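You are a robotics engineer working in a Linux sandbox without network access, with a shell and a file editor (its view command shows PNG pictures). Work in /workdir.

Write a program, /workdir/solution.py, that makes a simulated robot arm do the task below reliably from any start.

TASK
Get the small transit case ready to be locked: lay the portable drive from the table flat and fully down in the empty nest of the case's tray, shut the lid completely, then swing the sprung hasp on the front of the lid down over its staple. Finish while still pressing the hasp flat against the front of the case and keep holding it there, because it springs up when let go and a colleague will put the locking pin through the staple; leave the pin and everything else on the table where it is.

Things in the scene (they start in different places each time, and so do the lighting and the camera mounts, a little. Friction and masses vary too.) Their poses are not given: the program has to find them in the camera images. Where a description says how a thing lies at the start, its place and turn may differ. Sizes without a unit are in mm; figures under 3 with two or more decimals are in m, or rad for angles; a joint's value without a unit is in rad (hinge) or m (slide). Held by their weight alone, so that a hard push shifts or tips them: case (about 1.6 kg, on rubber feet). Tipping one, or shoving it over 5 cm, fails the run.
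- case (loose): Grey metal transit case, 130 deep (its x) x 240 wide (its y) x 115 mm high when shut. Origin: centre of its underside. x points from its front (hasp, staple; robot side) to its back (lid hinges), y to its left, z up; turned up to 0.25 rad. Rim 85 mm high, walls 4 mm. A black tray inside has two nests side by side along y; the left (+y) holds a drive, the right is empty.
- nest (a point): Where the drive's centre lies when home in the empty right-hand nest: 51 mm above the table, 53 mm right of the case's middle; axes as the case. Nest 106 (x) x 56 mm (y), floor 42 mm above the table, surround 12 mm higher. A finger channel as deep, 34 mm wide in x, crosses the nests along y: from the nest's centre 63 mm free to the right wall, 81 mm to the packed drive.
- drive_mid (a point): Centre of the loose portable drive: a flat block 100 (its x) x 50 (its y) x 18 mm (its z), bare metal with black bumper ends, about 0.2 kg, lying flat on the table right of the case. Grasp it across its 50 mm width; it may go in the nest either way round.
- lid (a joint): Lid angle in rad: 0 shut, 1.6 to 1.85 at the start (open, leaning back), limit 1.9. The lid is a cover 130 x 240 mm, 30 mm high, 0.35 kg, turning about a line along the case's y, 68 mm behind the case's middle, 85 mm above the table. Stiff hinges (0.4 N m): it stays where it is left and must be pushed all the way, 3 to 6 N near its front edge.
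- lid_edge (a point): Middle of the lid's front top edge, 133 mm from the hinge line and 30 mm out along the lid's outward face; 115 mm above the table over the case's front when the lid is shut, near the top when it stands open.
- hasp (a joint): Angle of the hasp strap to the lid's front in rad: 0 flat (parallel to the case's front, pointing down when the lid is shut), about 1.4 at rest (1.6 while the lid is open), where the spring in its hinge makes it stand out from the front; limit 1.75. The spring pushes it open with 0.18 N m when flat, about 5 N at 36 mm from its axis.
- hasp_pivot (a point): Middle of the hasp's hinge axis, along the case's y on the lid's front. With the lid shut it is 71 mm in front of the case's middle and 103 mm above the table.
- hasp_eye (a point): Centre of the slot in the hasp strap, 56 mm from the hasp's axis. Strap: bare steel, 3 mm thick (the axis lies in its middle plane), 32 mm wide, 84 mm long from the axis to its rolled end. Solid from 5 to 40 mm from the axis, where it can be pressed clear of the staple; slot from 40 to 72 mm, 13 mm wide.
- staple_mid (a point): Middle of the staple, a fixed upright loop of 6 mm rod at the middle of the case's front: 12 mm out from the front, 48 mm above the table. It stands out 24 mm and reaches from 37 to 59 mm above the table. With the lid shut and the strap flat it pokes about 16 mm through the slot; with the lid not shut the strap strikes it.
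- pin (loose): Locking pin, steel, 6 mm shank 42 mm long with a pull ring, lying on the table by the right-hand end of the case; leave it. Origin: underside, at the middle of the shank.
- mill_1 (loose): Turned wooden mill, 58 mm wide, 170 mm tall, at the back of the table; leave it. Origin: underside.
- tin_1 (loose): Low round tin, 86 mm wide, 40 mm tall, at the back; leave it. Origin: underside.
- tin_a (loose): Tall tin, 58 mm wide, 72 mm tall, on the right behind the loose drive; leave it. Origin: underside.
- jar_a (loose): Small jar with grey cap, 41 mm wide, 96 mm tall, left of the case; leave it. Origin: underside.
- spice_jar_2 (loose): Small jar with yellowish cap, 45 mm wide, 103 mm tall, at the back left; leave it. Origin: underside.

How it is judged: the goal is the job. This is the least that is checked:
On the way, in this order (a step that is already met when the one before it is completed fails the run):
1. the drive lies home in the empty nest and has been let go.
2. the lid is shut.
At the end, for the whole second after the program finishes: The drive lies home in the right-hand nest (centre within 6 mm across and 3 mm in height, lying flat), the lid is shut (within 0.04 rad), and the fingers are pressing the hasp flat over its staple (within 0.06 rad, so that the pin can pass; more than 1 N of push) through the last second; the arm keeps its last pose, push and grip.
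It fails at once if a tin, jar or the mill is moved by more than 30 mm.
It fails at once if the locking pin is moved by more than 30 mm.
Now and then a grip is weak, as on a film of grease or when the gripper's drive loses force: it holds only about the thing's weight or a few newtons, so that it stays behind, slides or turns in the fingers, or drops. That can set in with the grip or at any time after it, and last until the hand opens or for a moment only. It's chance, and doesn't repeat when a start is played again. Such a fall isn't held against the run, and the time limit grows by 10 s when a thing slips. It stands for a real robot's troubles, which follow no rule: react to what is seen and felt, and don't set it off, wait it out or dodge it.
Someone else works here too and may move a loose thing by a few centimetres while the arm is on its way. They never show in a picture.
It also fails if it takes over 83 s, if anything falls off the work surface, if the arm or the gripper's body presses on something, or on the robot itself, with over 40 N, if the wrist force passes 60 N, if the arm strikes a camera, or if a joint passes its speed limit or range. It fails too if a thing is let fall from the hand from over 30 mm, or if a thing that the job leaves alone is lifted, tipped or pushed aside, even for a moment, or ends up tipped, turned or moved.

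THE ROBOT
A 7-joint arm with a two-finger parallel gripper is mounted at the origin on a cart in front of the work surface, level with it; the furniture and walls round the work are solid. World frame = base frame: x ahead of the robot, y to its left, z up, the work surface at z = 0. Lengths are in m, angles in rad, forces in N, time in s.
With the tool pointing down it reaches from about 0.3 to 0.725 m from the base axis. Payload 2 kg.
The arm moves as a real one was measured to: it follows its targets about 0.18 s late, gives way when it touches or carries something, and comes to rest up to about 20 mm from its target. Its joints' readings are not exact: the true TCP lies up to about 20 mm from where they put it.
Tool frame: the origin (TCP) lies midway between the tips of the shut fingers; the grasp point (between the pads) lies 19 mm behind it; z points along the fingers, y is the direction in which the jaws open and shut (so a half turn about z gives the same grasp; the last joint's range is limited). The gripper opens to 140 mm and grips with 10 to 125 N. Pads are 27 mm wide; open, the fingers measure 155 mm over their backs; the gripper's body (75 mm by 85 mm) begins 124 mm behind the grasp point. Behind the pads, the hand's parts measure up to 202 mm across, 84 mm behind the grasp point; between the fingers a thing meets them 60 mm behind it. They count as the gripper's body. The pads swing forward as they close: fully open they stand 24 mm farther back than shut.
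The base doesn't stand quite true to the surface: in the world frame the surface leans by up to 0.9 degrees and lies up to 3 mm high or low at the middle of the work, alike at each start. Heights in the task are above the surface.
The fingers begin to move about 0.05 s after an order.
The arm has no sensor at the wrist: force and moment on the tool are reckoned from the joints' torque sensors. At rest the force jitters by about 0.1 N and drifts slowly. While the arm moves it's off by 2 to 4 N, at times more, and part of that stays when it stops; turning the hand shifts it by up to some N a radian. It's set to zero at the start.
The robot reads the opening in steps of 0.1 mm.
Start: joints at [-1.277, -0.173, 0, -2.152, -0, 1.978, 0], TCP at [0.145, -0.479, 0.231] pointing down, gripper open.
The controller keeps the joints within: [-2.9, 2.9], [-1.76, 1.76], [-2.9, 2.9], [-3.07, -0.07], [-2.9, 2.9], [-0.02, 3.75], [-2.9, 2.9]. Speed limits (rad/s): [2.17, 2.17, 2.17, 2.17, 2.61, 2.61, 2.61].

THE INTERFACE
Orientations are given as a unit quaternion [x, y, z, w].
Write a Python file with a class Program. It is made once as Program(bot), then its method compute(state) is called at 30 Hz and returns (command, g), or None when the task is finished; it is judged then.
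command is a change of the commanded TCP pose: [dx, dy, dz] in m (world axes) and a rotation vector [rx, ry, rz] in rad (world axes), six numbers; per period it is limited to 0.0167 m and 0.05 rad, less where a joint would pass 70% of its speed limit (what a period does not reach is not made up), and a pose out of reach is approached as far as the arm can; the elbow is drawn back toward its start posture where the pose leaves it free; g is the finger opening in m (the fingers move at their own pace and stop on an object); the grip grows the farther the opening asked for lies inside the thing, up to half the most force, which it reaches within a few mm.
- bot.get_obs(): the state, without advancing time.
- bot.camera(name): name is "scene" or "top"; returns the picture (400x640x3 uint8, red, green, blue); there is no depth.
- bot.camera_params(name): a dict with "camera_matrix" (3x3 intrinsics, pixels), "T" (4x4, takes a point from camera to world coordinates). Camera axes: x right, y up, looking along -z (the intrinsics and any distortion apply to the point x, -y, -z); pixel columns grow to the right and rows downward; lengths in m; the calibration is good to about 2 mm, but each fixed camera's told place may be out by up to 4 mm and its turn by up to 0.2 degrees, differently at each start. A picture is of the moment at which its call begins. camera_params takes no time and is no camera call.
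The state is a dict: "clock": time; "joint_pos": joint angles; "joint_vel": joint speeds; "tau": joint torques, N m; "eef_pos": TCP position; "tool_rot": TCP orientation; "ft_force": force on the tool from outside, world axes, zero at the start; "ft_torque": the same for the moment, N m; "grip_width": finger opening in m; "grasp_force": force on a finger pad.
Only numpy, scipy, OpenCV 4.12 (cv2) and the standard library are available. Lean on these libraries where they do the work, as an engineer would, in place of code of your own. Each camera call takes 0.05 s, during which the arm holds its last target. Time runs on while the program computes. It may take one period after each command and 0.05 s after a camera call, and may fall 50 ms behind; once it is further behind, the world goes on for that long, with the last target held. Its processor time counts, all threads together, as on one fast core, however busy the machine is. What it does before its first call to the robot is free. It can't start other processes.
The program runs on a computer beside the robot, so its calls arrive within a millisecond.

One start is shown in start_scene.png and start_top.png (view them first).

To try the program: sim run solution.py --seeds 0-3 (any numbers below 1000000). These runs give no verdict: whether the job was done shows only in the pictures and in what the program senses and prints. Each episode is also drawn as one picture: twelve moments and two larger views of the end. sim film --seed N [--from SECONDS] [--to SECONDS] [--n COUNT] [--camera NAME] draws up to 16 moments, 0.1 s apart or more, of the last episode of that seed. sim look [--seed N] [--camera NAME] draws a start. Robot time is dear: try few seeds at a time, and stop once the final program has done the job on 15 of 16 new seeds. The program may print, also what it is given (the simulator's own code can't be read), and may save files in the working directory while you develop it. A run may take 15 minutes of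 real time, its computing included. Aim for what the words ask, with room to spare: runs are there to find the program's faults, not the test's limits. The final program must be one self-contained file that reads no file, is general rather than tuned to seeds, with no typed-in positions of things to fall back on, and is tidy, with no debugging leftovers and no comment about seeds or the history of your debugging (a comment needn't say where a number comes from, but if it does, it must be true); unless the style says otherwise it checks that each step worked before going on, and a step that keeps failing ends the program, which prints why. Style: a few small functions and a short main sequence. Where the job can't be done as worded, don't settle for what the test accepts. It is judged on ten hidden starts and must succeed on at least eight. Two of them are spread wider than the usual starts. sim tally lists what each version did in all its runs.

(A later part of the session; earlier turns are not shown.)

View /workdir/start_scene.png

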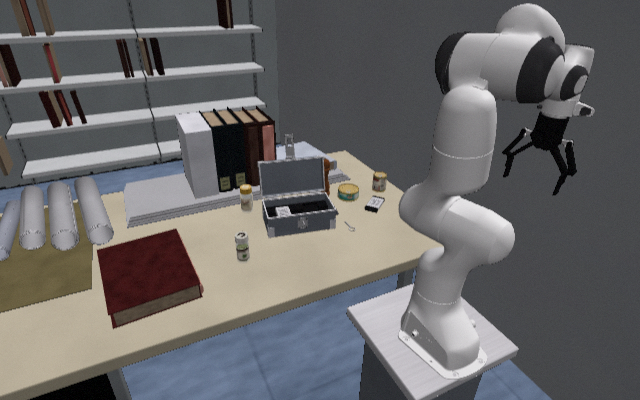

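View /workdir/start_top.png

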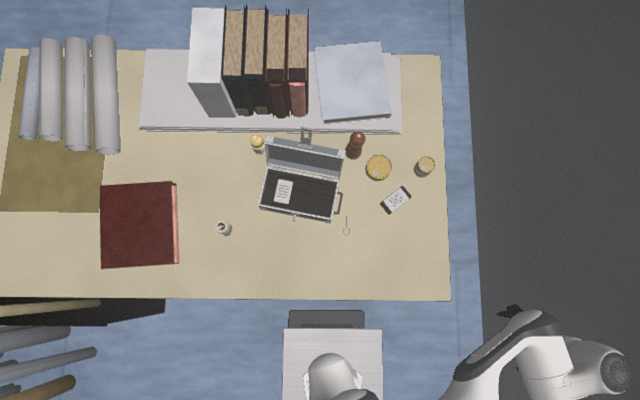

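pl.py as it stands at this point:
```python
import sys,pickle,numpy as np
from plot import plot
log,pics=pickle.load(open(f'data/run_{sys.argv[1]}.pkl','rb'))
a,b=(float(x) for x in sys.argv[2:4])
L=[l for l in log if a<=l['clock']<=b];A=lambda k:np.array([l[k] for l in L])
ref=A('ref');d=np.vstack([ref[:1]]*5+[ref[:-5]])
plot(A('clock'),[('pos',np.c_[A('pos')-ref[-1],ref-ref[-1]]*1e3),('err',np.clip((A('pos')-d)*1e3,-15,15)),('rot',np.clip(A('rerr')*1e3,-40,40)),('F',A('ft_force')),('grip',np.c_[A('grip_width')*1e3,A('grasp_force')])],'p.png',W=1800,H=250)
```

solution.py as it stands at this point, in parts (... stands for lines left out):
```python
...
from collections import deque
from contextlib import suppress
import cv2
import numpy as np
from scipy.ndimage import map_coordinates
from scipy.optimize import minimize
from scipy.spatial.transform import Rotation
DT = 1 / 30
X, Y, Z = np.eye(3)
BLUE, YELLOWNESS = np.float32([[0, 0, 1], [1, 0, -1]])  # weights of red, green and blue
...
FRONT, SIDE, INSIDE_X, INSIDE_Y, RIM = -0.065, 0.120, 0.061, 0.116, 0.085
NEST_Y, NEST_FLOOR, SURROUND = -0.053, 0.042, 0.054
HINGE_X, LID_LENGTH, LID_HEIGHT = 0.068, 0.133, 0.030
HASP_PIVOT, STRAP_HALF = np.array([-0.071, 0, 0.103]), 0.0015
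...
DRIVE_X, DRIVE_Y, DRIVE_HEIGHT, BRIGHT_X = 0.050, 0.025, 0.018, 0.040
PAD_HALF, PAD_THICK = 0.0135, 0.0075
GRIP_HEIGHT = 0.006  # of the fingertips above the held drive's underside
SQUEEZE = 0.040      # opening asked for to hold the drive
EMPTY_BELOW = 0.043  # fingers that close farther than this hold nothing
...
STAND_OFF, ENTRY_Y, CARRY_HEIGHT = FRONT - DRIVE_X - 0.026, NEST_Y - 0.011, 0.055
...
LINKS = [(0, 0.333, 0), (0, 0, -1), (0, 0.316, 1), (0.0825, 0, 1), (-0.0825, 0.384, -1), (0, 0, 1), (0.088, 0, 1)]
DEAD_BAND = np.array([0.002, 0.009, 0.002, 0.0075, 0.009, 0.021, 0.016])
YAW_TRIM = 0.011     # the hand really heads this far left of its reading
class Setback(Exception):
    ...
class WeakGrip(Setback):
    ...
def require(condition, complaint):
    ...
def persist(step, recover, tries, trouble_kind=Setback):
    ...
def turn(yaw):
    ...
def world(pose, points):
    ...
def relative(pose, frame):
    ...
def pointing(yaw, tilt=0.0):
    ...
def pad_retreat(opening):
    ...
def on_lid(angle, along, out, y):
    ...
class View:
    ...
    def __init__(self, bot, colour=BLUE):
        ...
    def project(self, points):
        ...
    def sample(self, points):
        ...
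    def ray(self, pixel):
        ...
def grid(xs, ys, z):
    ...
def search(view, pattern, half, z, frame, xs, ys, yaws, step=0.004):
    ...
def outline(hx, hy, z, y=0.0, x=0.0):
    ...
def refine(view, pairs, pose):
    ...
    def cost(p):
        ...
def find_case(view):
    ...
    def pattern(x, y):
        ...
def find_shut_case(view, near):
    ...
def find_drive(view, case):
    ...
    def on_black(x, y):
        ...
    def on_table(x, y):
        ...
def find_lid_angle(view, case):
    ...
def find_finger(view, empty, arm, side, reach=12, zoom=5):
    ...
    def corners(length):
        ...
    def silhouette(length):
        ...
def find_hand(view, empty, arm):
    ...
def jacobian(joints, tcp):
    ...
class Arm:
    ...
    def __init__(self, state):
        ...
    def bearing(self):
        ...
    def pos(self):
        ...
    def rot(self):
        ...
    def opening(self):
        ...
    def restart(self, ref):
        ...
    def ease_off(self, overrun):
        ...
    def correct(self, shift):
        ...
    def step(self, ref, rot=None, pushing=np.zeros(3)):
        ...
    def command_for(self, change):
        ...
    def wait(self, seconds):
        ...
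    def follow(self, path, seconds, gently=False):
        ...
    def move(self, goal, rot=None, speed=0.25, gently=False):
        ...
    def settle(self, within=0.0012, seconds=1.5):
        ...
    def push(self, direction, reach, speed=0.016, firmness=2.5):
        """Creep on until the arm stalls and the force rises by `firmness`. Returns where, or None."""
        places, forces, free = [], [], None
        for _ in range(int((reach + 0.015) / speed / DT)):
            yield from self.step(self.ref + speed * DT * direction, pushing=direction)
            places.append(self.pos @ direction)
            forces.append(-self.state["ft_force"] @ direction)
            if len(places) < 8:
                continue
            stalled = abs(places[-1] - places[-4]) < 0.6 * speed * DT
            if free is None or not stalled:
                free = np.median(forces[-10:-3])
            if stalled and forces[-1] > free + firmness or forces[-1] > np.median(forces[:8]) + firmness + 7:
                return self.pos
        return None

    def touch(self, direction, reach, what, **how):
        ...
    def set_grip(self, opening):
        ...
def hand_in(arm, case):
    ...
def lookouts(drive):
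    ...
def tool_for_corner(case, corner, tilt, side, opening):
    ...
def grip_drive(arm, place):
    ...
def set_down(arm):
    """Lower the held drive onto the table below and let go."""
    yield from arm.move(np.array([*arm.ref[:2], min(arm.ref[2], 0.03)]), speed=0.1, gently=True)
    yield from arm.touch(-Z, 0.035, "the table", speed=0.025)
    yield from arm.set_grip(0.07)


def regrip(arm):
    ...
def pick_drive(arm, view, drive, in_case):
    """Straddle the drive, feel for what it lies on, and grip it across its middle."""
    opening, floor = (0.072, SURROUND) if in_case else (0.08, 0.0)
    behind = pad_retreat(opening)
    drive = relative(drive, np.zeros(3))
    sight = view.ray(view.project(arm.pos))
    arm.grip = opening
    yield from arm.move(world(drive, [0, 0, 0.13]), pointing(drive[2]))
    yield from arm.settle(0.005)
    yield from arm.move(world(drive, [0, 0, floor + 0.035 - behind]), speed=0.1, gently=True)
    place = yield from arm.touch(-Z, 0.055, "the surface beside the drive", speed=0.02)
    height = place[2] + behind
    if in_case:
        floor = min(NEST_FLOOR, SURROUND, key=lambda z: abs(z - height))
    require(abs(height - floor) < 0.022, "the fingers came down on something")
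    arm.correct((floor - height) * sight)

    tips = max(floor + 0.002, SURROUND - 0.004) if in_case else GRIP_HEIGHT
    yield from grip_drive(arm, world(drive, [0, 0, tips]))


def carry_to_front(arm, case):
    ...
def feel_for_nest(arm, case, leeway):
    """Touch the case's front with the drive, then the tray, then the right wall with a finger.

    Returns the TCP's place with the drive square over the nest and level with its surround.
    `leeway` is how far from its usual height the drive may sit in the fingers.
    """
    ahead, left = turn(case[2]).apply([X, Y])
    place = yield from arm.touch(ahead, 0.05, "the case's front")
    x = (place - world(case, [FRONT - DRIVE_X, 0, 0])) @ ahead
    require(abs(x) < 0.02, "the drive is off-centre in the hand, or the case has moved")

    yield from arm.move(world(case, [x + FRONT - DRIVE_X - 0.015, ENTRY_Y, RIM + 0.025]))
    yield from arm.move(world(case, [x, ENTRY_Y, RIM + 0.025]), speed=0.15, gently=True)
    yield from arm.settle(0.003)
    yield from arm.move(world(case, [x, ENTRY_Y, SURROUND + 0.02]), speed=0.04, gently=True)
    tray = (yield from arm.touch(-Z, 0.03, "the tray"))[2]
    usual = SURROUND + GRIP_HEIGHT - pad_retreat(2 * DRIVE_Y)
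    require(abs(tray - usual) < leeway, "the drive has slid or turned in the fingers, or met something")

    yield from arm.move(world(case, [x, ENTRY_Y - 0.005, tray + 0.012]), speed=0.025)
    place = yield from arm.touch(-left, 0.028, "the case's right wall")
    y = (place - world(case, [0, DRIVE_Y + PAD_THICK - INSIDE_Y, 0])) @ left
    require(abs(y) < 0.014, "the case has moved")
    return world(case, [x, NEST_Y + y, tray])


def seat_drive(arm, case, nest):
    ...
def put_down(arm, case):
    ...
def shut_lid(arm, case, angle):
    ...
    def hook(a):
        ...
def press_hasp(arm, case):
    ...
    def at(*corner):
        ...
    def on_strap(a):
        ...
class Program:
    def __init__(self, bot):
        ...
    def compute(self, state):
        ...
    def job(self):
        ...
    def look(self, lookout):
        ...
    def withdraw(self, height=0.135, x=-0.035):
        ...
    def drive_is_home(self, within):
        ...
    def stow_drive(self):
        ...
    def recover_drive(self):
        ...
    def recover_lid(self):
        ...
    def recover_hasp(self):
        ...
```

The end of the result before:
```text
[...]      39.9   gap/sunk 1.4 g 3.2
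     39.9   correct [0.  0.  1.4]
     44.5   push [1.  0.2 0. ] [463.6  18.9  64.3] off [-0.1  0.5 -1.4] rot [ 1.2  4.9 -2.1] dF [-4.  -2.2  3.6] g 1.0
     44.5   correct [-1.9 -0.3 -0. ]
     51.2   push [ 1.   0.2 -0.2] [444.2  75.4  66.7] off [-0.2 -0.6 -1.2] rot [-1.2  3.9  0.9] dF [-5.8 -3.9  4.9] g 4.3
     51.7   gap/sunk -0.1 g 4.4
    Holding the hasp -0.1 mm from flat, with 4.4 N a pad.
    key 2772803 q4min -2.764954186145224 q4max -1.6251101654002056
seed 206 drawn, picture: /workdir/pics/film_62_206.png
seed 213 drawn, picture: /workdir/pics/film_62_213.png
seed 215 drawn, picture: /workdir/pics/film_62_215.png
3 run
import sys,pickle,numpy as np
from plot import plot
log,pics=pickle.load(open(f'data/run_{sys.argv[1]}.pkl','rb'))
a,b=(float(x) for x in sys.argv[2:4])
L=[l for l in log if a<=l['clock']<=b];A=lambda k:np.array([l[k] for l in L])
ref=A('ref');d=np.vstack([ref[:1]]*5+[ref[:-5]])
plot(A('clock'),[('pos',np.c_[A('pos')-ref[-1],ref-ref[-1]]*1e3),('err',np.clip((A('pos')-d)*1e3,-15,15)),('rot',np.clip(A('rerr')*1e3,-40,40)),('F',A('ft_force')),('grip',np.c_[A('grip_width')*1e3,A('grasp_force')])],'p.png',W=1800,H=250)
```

```bash
cd /workdir && python3 pl.py 2727717 11 19; cp p.png p1.png; python3 pl.py 2764142 13 18; python3 -c "
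import cv2,numpy as np
cv2.imwrite('p.png',np.hstack([cv2.resize(cv2.imread(f),(950,1250),interpolation=cv2.INTER_AREA) for f in('p1.png','p.png')]))"
```

View /workdir/p.png

View /workdir/pics/film_62_213.png

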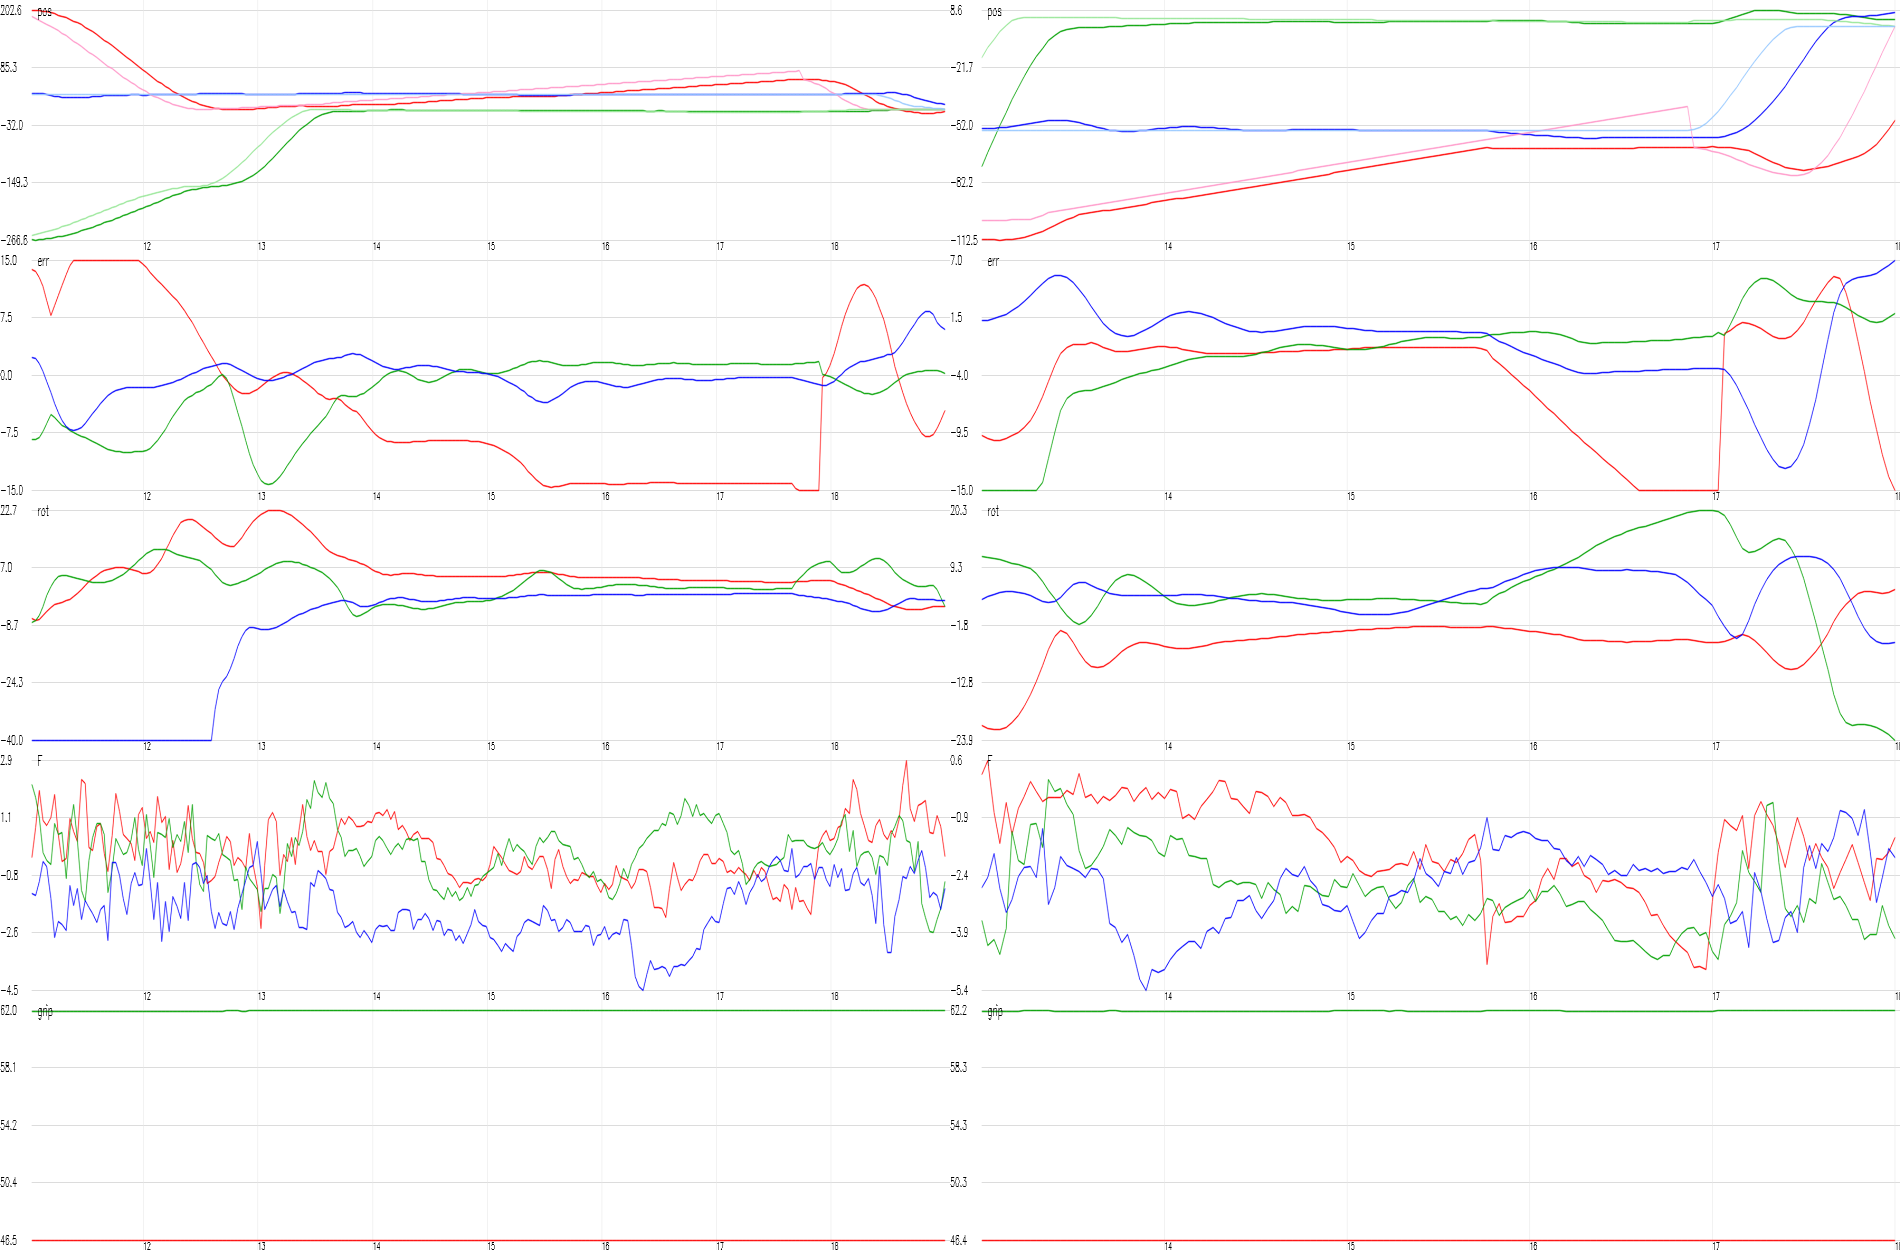

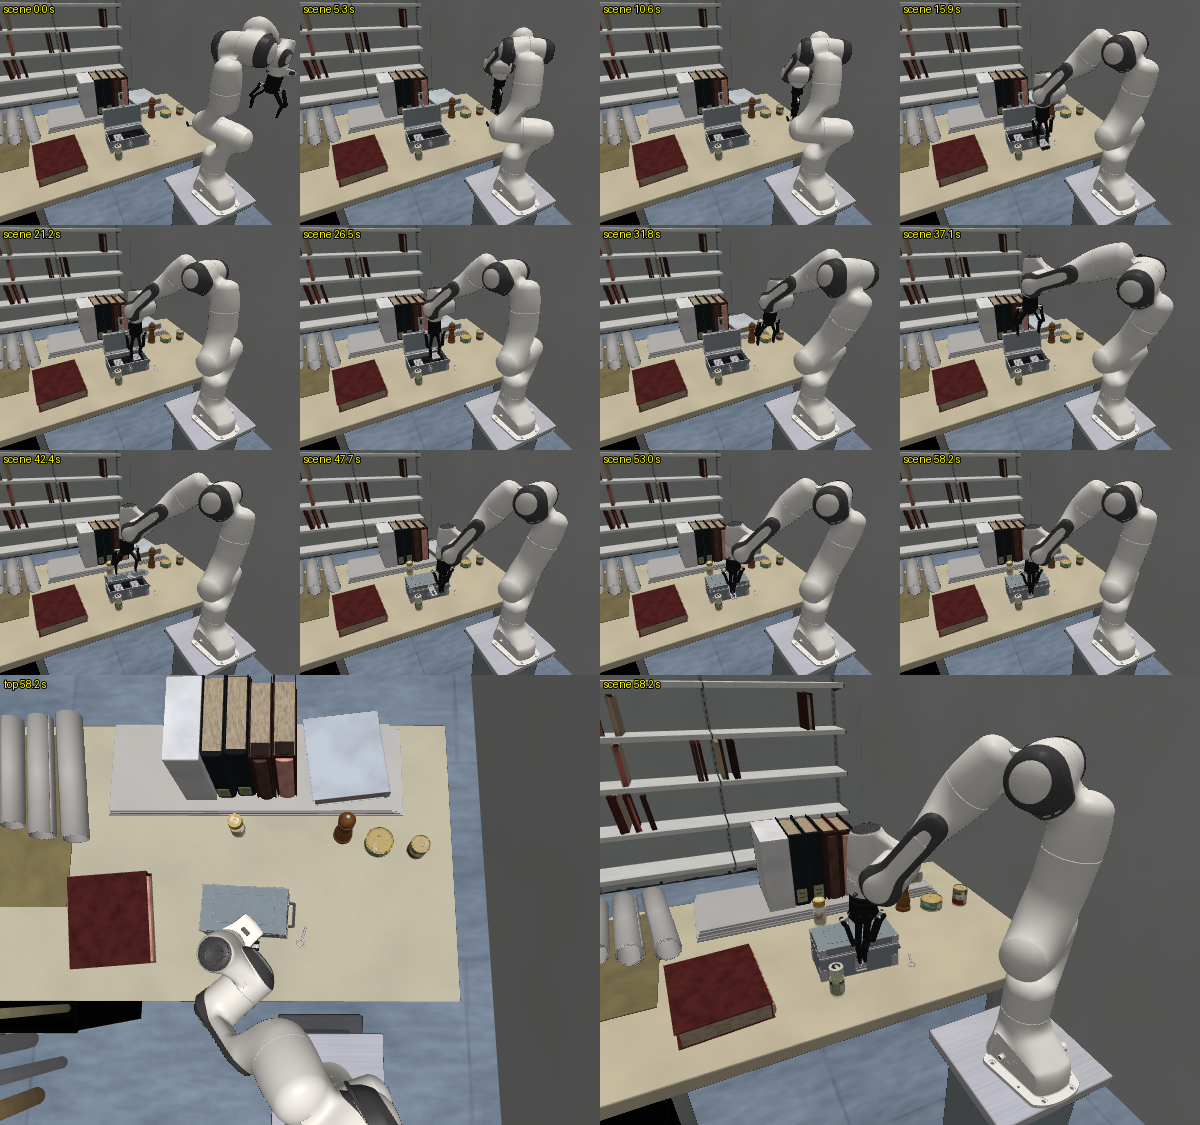

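```bash
cd /workdir && python3 - <<'E'
s=open('solution.py').read()
def rep(a,b):
    global s
    assert s.count(a)==1,a
    s=s.replace(a,b)
rep('''        places, forces, free = [], [], None
        for _ in range(int((reach + 0.015) / speed / DT)):
''','''        places, forces, free = [], [], None
        end = self.ref + reach * direction
        while (end - self.pos) @ direction > 0 and (self.ref - self.pos) @ direction < 0.05:
''')
rep('''"""Creep on until the arm stalls and the force rises by `firmness`. Returns where, or None."""''',
    '''"""Creep on until the arm stalls and the force rises by `firmness`. Returns where, or None after `reach`."""''')
rep('-Z, 0.035, "the table"','-Z, 0.045, "the table"')
rep('-Z, 0.055, "the surface','-Z, 0.06, "the surface')
rep('''ahead, 0.05, "the case's front")''','''ahead, 0.052, "the case's front")''')
rep('-Z, 0.03, "the tray"','-Z, 0.035, "the tray"')
rep('-left, 0.028,','-left, 0.032,')
open('solution.py','w').write(s)
E
awk 'length>120' solution.py; cat inj2.py; echo ------; cat inj.py
```

```text
PLAN={2897816:[('x>-.01 and abs(y)<.1 and y<-.074',.056,.3)]}
_done=set()
_sl,_ph=shut_lid,press_hasp
def _key():return int(_B[0].camera_params('top')['T'][0,3]*1e7)
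def shut_lid(arm,case,a):
    if _key()==2658870 and 'l' not in _done:_done.add('l');case=case+[-.04,0,0];print('INJECT lid')
    return _sl(arm,case,a)
def press_hasp(arm,case):
    if _key()==2883056 and 'h' not in _done:_done.add('h');case=case+[-.008,.034,0];print('INJECT hasp')
    return _ph(arm,case)
------
_I={}
def inject(s,r):
    if r is None:return r
    a=s.arm;t=a.state['clock'];x,y,_=relative(np.array([*a.pos[:2],0]),s.case) if s.case is not None else (0,0,0);z=a.pos[2]
    for i,(cond,g,dur) in enumerate(PLAN.get(s.key,[])):
        if i not in _I and a.holding and eval(cond):_I[i]=t;print(_t(),'INJECT',cond,g)
        if i in _I and t<_I[i]+dur and a.grip<.06:return r[0],g
        if i in _I and a.grip>=.06:_I[i]=-99
    return r
```

```bash
cd /workdir && cat solution.py devtail.py inj2.py > dev.py; sim run dev.py --seeds 11 2>&1 | cut -c1-200
```

```text
seed 11: ran (67.57 s, 0.18 s of it while the program computed)
  peaks (forces smoothed over 0.04 s; joint_speed as a share of its limit): {'wrist_N': 17.86, 'joint_speed': 0.57}
  printed:
      0.1 case [ 507.3  140.1 -233.6] drive [  388.   -177.9 -1000.3]
      2.5 case [ 507.3  140.1 -233.7] drive [  388.1  -177.8 -1001.7]
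      2.5   correct [-8.4 10.1  0. ]
      7.8   push [-0. -0. -1.] [ 388.3 -177.9    1. ] off [ 0.2 -0.1  0. ] rot [ 3.4 -1.   2.1] dF [-1.9  1.7 10.8] g 5.2
      7.8   correct [ 0.9 -2.  -7.2]
     15.3   push [ 1.  -0.2  0. ] [385.1 102.1  51.8] off [-0.3 -1.3 -3.2] rot [ 0.4 12.6  2.4] dF [-2.1  0.7  2.6] g 63.7
     19.9   push [-0. -0. -1.] [497.9  76.9  59.5] off [0.6 0.2 0. ] rot [-0.2  0.7 -1.5] dF [-0.7 -0.5  4.1] g 64.1
     22.1   push [-0.2 -1.  -0. ] [493.5  53.7  72.8] off [ 1.5 -0.4  1.3] rot [ 0.5 -4.8 -1.4] dF [-0.6  4.4  1.8] g 66.4
     26.9   push [-0. -0. -1.] [499.8  84.2  47.4] off [0.8 0.5 0. ] rot [ 1.6  0.4 -0.6] dF [-1.6 -1.5  5.2] g 64.1
     31.5 case [ 507.2  140.1 -235.2] drive IN CASE [0.4 0.9 8.1]
    The drive is home, within 1.4 mm of the nest's middle.
     31.5 find_lid_angle 1860.0000000000007
    INJECT lid
    Trying again: the hand met an obstacle.
     53.0   push [-0. -0. -1.] [491.4 142.5 103.5] off [-2.3 -0.8  0. ] rot [-2.8  7.  -2.2] dF [-1.   1.6  5.2] g 3.3
     53.0   gap/sunk 1.4 g 3.3
     53.0   correct [0.  0.  1.4]
     57.5   push [ 1.  -0.2  0. ] [422.   99.2  66.1] off [0.1 0.4 0.4] rot [-0.9 -2.8  0.7] dF [-7.6  1.   6.5] g 3.0
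     57.5   correct [-4.7  1.1 -0. ]
     65.5   push [ 0.9 -0.2 -0.2] [424.9 160.5  67.2] off [ 0.   0.7 -0.6] rot [-0.6  2.1 -1.2] dF [-5.9  0.2  3.4] g 3.7
     66.0   gap/sunk -1.0 g 3.9
    Holding the hasp -1.0 mm from flat, with 3.9 N a pad.
    key 2658870 q4min -2.896658038484987 q4max -1.6498814145996414
seed 11 drawn, picture: /workdir/pics/film_63_11.png
1 run
```

```bash
cd /workdir && cp solution.py v16.py; sim run solution.py --seeds 300-303 2>&1 | cut -c1-260
```

```text
seed 300: ran (56.84 s, 0.07 s of it while the program computed)
  peaks (forces smoothed over 0.04 s; joint_speed as a share of its limit): {'wrist_N': 13.01, 'joint_speed': 0.55}; upsets: ['drive was moved 15 mm at 1.6 s']
  printed:
    Trying again: the grip has gone weak.
    The drive is home, within 0.1 mm of the nest's middle.
    Holding the hasp -0.2 mm from flat, with 4.4 N a pad.
seed 301: ran (56.41 s, 0.07 s of it while the program computed)
  peaks (forces smoothed over 0.04 s; joint_speed as a share of its limit): {'wrist_N': 11.79, 'joint_speed': 0.45}; upsets: ['drive was moved 23 mm at 1.7 s']
  printed:
    The drive is home, within 1.4 mm of the nest's middle.
    Holding the hasp -1.3 mm from flat, with 4.2 N a pad.
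seed 302: ran (52.58 s, 0.07 s of it while the program computed)
  peaks (forces smoothed over 0.04 s; joint_speed as a share of its limit): {'wrist_N': 13.31, 'joint_speed': 0.53}; upsets: ['drive was moved 35 mm at 0.9 s']
  printed:
    The drive is home, within 2.9 mm of the nest's middle.
    Holding the hasp +0.7 mm from flat, with 4.7 N a pad.
seed 303: ran (53.24 s, 0.07 s of it while the program computed)
  peaks (forces smoothed over 0.04 s; joint_speed as a share of its limit): {'wrist_N': 12.88, 'joint_speed': 0.55}
  printed:
    The drive is home, within 1.1 mm of the nest's middle.
    Holding the hasp +0.2 mm from flat, with 4.5 N a pad.
seed 300 drawn, picture: /workdir/pics/film_67_300.png
seed 301 drawn, picture: /workdir/pics/film_67_301.png
seed 302 drawn, picture: /workdir/pics/film_67_302.png
seed 303 drawn, picture: /workdir/pics/film_67_303.png
4 run
```

```bash
cd /workdir && sim run solution.py --seeds 304-307 2>&1 | cut -c1-260
```

View /workdir/pics/film_67_302.png

```text
seed 304: ran (54.71 s, 0.07 s of it while the program computed)
  peaks (forces smoothed over 0.04 s; joint_speed as a share of its limit): {'wrist_N': 12.29, 'joint_speed': 0.53}
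  printed:
    The drive is home, within 1.1 mm of the nest's middle.
    Holding the hasp +0.4 mm from flat, with 4.2 N a pad.
seed 305: ran (55.54 s, 0.07 s of it while the program computed)
  peaks (forces smoothed over 0.04 s; joint_speed as a share of its limit): {'wrist_N': 12.53, 'joint_speed': 0.61}; upsets: ['drive was moved 32 mm at 1.0 s']
  printed:
    The drive is home, within 1.0 mm of the nest's middle.
    Holding the hasp +0.4 mm from flat, with 4.6 N a pad.
seed 306: ran (55.61 s, 0.07 s of it while the program computed)
  peaks (forces smoothed over 0.04 s; joint_speed as a share of its limit): {'wrist_N': 11.34, 'joint_speed': 0.6}; upsets: ['drive was moved 31 mm at 1.2 s']
  printed:
    The drive is home, within 1.5 mm of the nest's middle.
    Holding the hasp -0.2 mm from flat, with 3.8 N a pad.
seed 307: ran (54.61 s, 0.07 s of it while the program computed)
  peaks (forces smoothed over 0.04 s; joint_speed as a share of its limit): {'wrist_N': 11.45, 'joint_speed': 0.59}
  printed:
    The drive is home, within 0.5 mm of the nest's middle.
    Holding the hasp -0.2 mm from flat, with 3.9 N a pad.
seed 304 drawn, picture: /workdir/pics/film_71_304.png
seed 305 drawn, picture: /workdir/pics/film_71_305.png
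seed 306 drawn, picture: /workdir/pics/film_71_306.png
seed 307 drawn, picture: /workdir/pics/film_71_307.png
4 run
```

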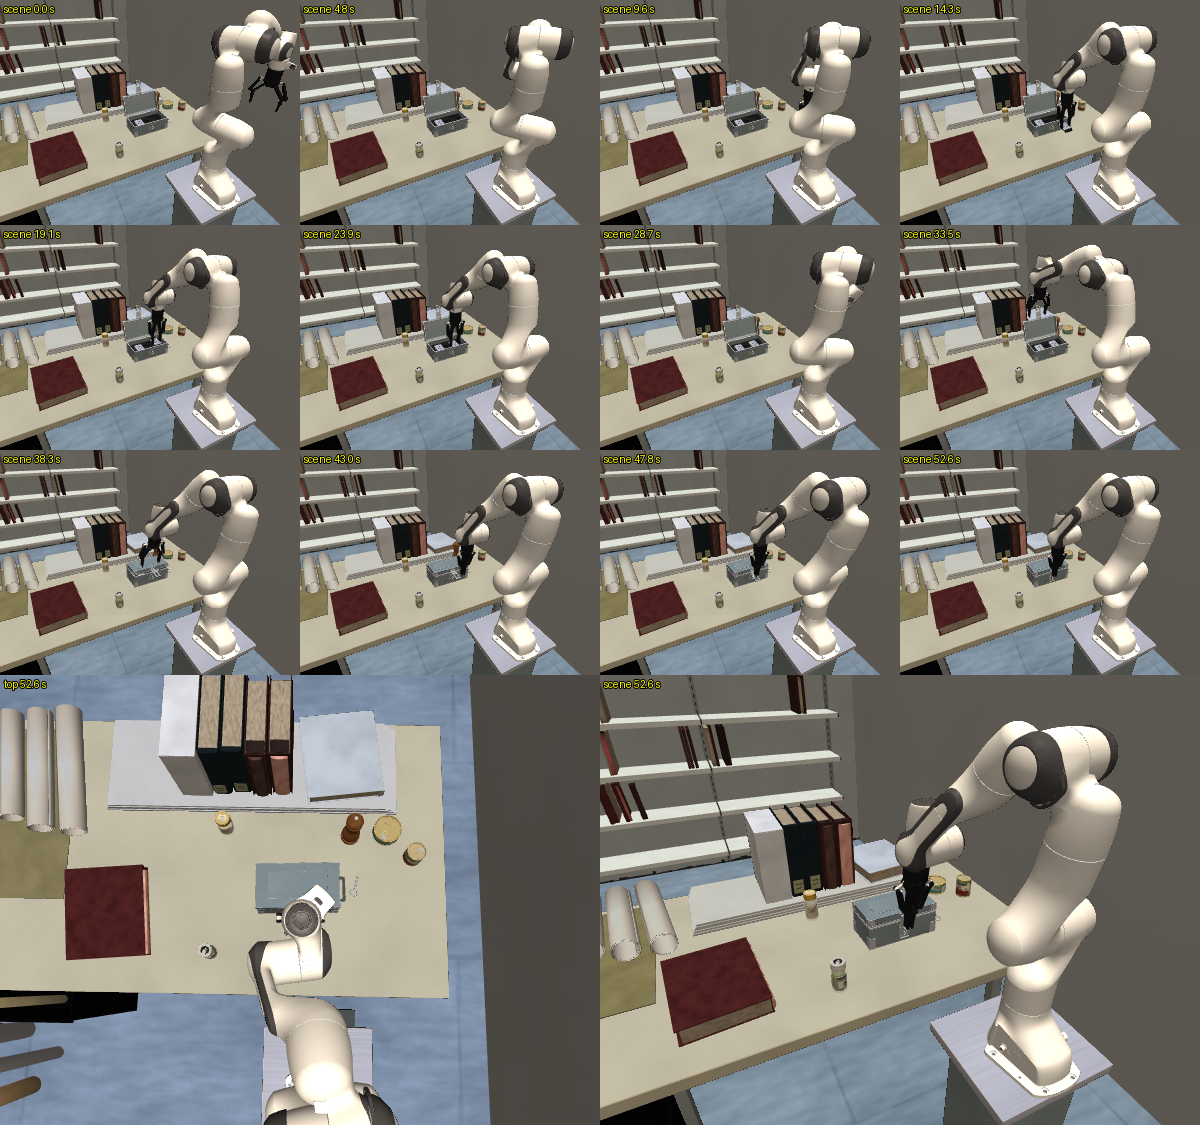

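```bash
cd /workdir && sim run solution.py --seeds 308-311 2>&1 | cut -c1-260
```

```text
seed 308: ran (65.38 s, 0.15 s of it while the program computed)
  peaks (forces smoothed over 0.04 s; joint_speed as a share of its limit): {'wrist_N': 12.71, 'joint_speed': 0.53}; upsets: ['drive was moved 21 mm at 1.3 s']
  printed:
    Trying again: the grip has gone weak.
    Trying again: the drive slipped out of the fingers.
    The drive is home, within 1.6 mm of the nest's middle.
    Holding the hasp -0.5 mm from flat, with 4.6 N a pad.
seed 309: ran (53.87 s, 0.07 s of it while the program computed)
  peaks (forces smoothed over 0.04 s; joint_speed as a share of its limit): {'wrist_N': 12.95, 'joint_speed': 0.53}
  printed:
    The drive is home, within 1.8 mm of the nest's middle.
    Holding the hasp +0.4 mm from flat, with 4.4 N a pad.
seed 310: ran (55.93 s, 0.07 s of it while the program computed)
  peaks (forces smoothed over 0.04 s; joint_speed as a share of its limit): {'wrist_N': 10.28, 'joint_speed': 0.54}
  printed:
    The drive is home, within 0.7 mm of the nest's middle.
    Holding the hasp +0.2 mm from flat, with 3.7 N a pad.
seed 311: ran (55.08 s, 0.07 s of it while the program computed)
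  peaks (forces smoothed over 0.04 s; joint_speed as a share of its limit): {'wrist_N': 12.42, 'joint_speed': 0.6}
  printed:
    The drive is home, within 0.5 mm of the nest's middle.
    Holding the hasp +0.5 mm from flat, with 4.2 N a pad.
seed 308 drawn, picture: /workdir/pics/film_75_308.png
seed 309 drawn, picture: /workdir/pics/film_75_309.png
seed 310 drawn, picture: /workdir/pics/film_75_310.png
seed 311 drawn, picture: /workdir/pics/film_75_311.png
4 run
```

```bash
cd /workdir && sim run solution.py --seeds 312-315 2>&1 | cut -c1-260; sim tally | tail -4; sim film --seed 308 --from 7 --to 22 --n 16
```

```text
seed 312: ran (53.34 s, 0.07 s of it while the program computed)
  peaks (forces smoothed over 0.04 s; joint_speed as a share of its limit): {'wrist_N': 10.48, 'joint_speed': 0.57}; upsets: ['drive was moved 31 mm at 1.7 s']
  printed:
    The drive is home, within 1.4 mm of the nest's middle.
    Holding the hasp -0.4 mm from flat, with 3.7 N a pad.
seed 313: ran (52.38 s, 0.07 s of it while the program computed)
  peaks (forces smoothed over 0.04 s; joint_speed as a share of its limit): {'wrist_N': 12.73, 'joint_speed': 0.49}; upsets: ['drive was moved 16 mm at 1.3 s']
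  printed:
    The drive is home, within 0.4 mm of the nest's middle.
    Holding the hasp +0.5 mm from flat, with 4.5 N a pad.
seed 314: ran (56.14 s, 0.07 s of it while the program computed)
  peaks (forces smoothed over 0.04 s; joint_speed as a share of its limit): {'wrist_N': 11.99, 'joint_speed': 0.61}; upsets: ['drive was moved 18 mm at 1.3 s']
  printed:
    The drive is home, within 0.3 mm of the nest's middle.
    Holding the hasp -0.9 mm from flat, with 4.1 N a pad.
seed 315: ran (54.98 s, 0.07 s of it while the program computed)
  peaks (forces smoothed over 0.04 s; joint_speed as a share of its limit): {'wrist_N': 11.78, 'joint_speed': 0.54}
  printed:
    The drive is home, within 0.7 mm of the nest's middle.
    Holding the hasp -0.7 mm from flat, with 4.1 N a pad.
seed 312 drawn, picture: /workdir/pics/film_79_312.png
seed 313 drawn, picture: /workdir/pics/film_79_313.png
seed 314 drawn, picture: /workdir/pics/film_79_314.png
seed 315 drawn, picture: /workdir/pics/film_79_315.png
4 run
version 15, solution.py: 16 runs, on seeds 200-215; peak wrist force 16 N, highest fall 1 mm, largest shift of a thing to be left alone 14 mm
version 16, dev.py: 3 runs, on seeds 206,213,215; peak wrist force 13 N, highest fall 0 mm, largest shift of a thing to be left alone 0 mm
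version 17, dev.py: 1 runs, on seeds 11; peak wrist force 18 N, highest fall 0 mm, largest shift of a thing to be left alone 0 mm
version 18, solution.py as it stands: 16 runs, on seeds 300-315; peak wrist force 13 N, highest fall 21 mm, largest shift of a thing to be left alone 0 mm
picture: /workdir/pics/part_5_308.png
```

View /workdir/pics/part_5_308.png

```bash
cd /workdir && python3 -c "
import cv2,glob,numpy as np
fs=sorted(glob.glob('pics/film_*_3[01][0-9].png'),key=lambda f:f[-7:]);print(len(fs))
ims=[]
for f in fs:
    im=cv2.resize(cv2.imread(f)[820:1010,790:1010],None,fx=2,fy=2,interpolation=cv2.INTER_CUBIC);cv2.putText(im,f[-7:-4],(3,20),0,.7,(0,0,255),2);ims.append(im)
cv2.imwrite('p.png',np.vstack([np.hstack(ims[i:i+4]) for i in range(0,16,4)]))"; cmp solution.py v16.py; grep -n -i "seed\|debug\|pickle\|open(" solution.py
```

View /workdir/p.png

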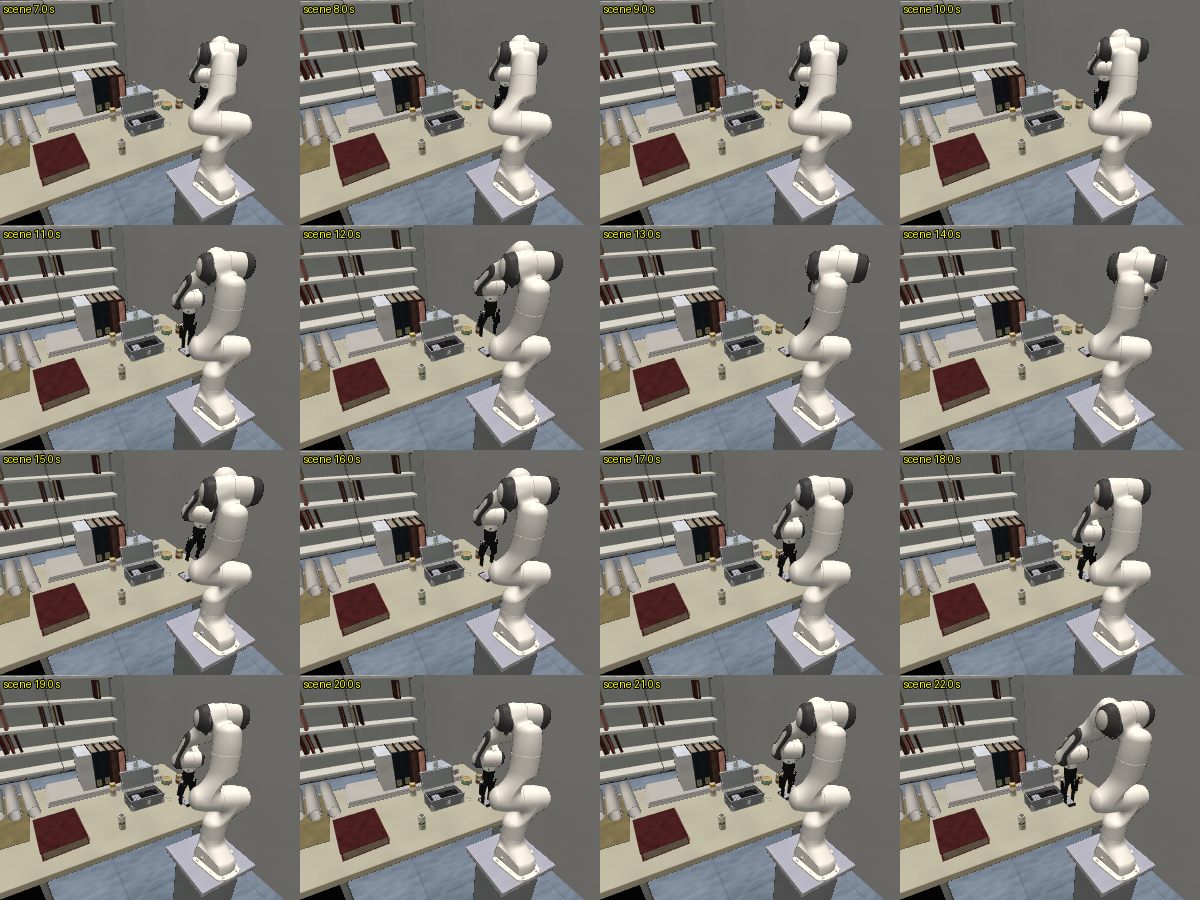

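```text
16
```

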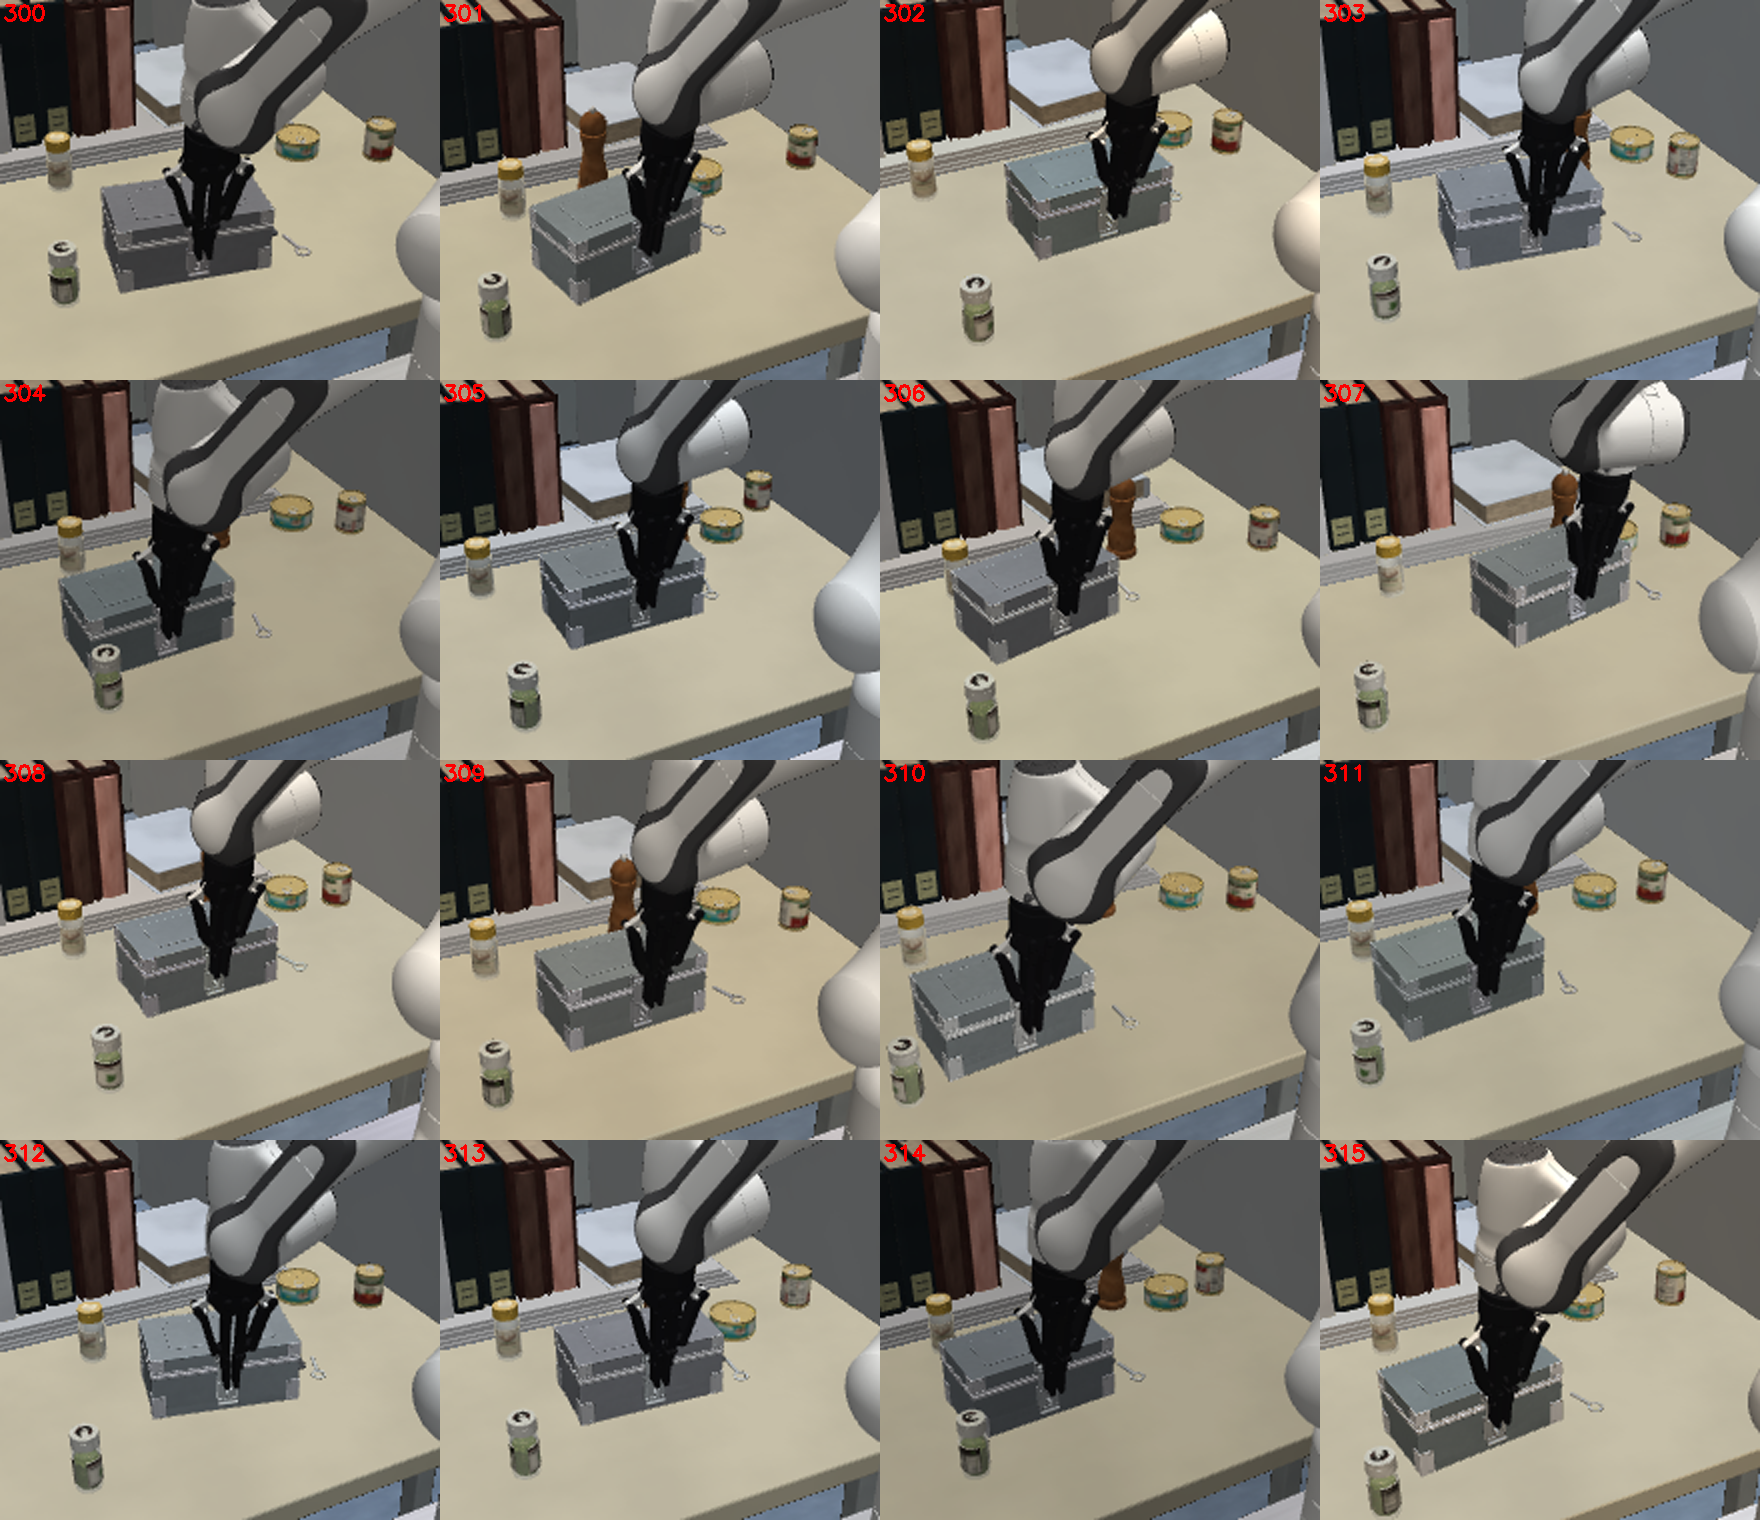

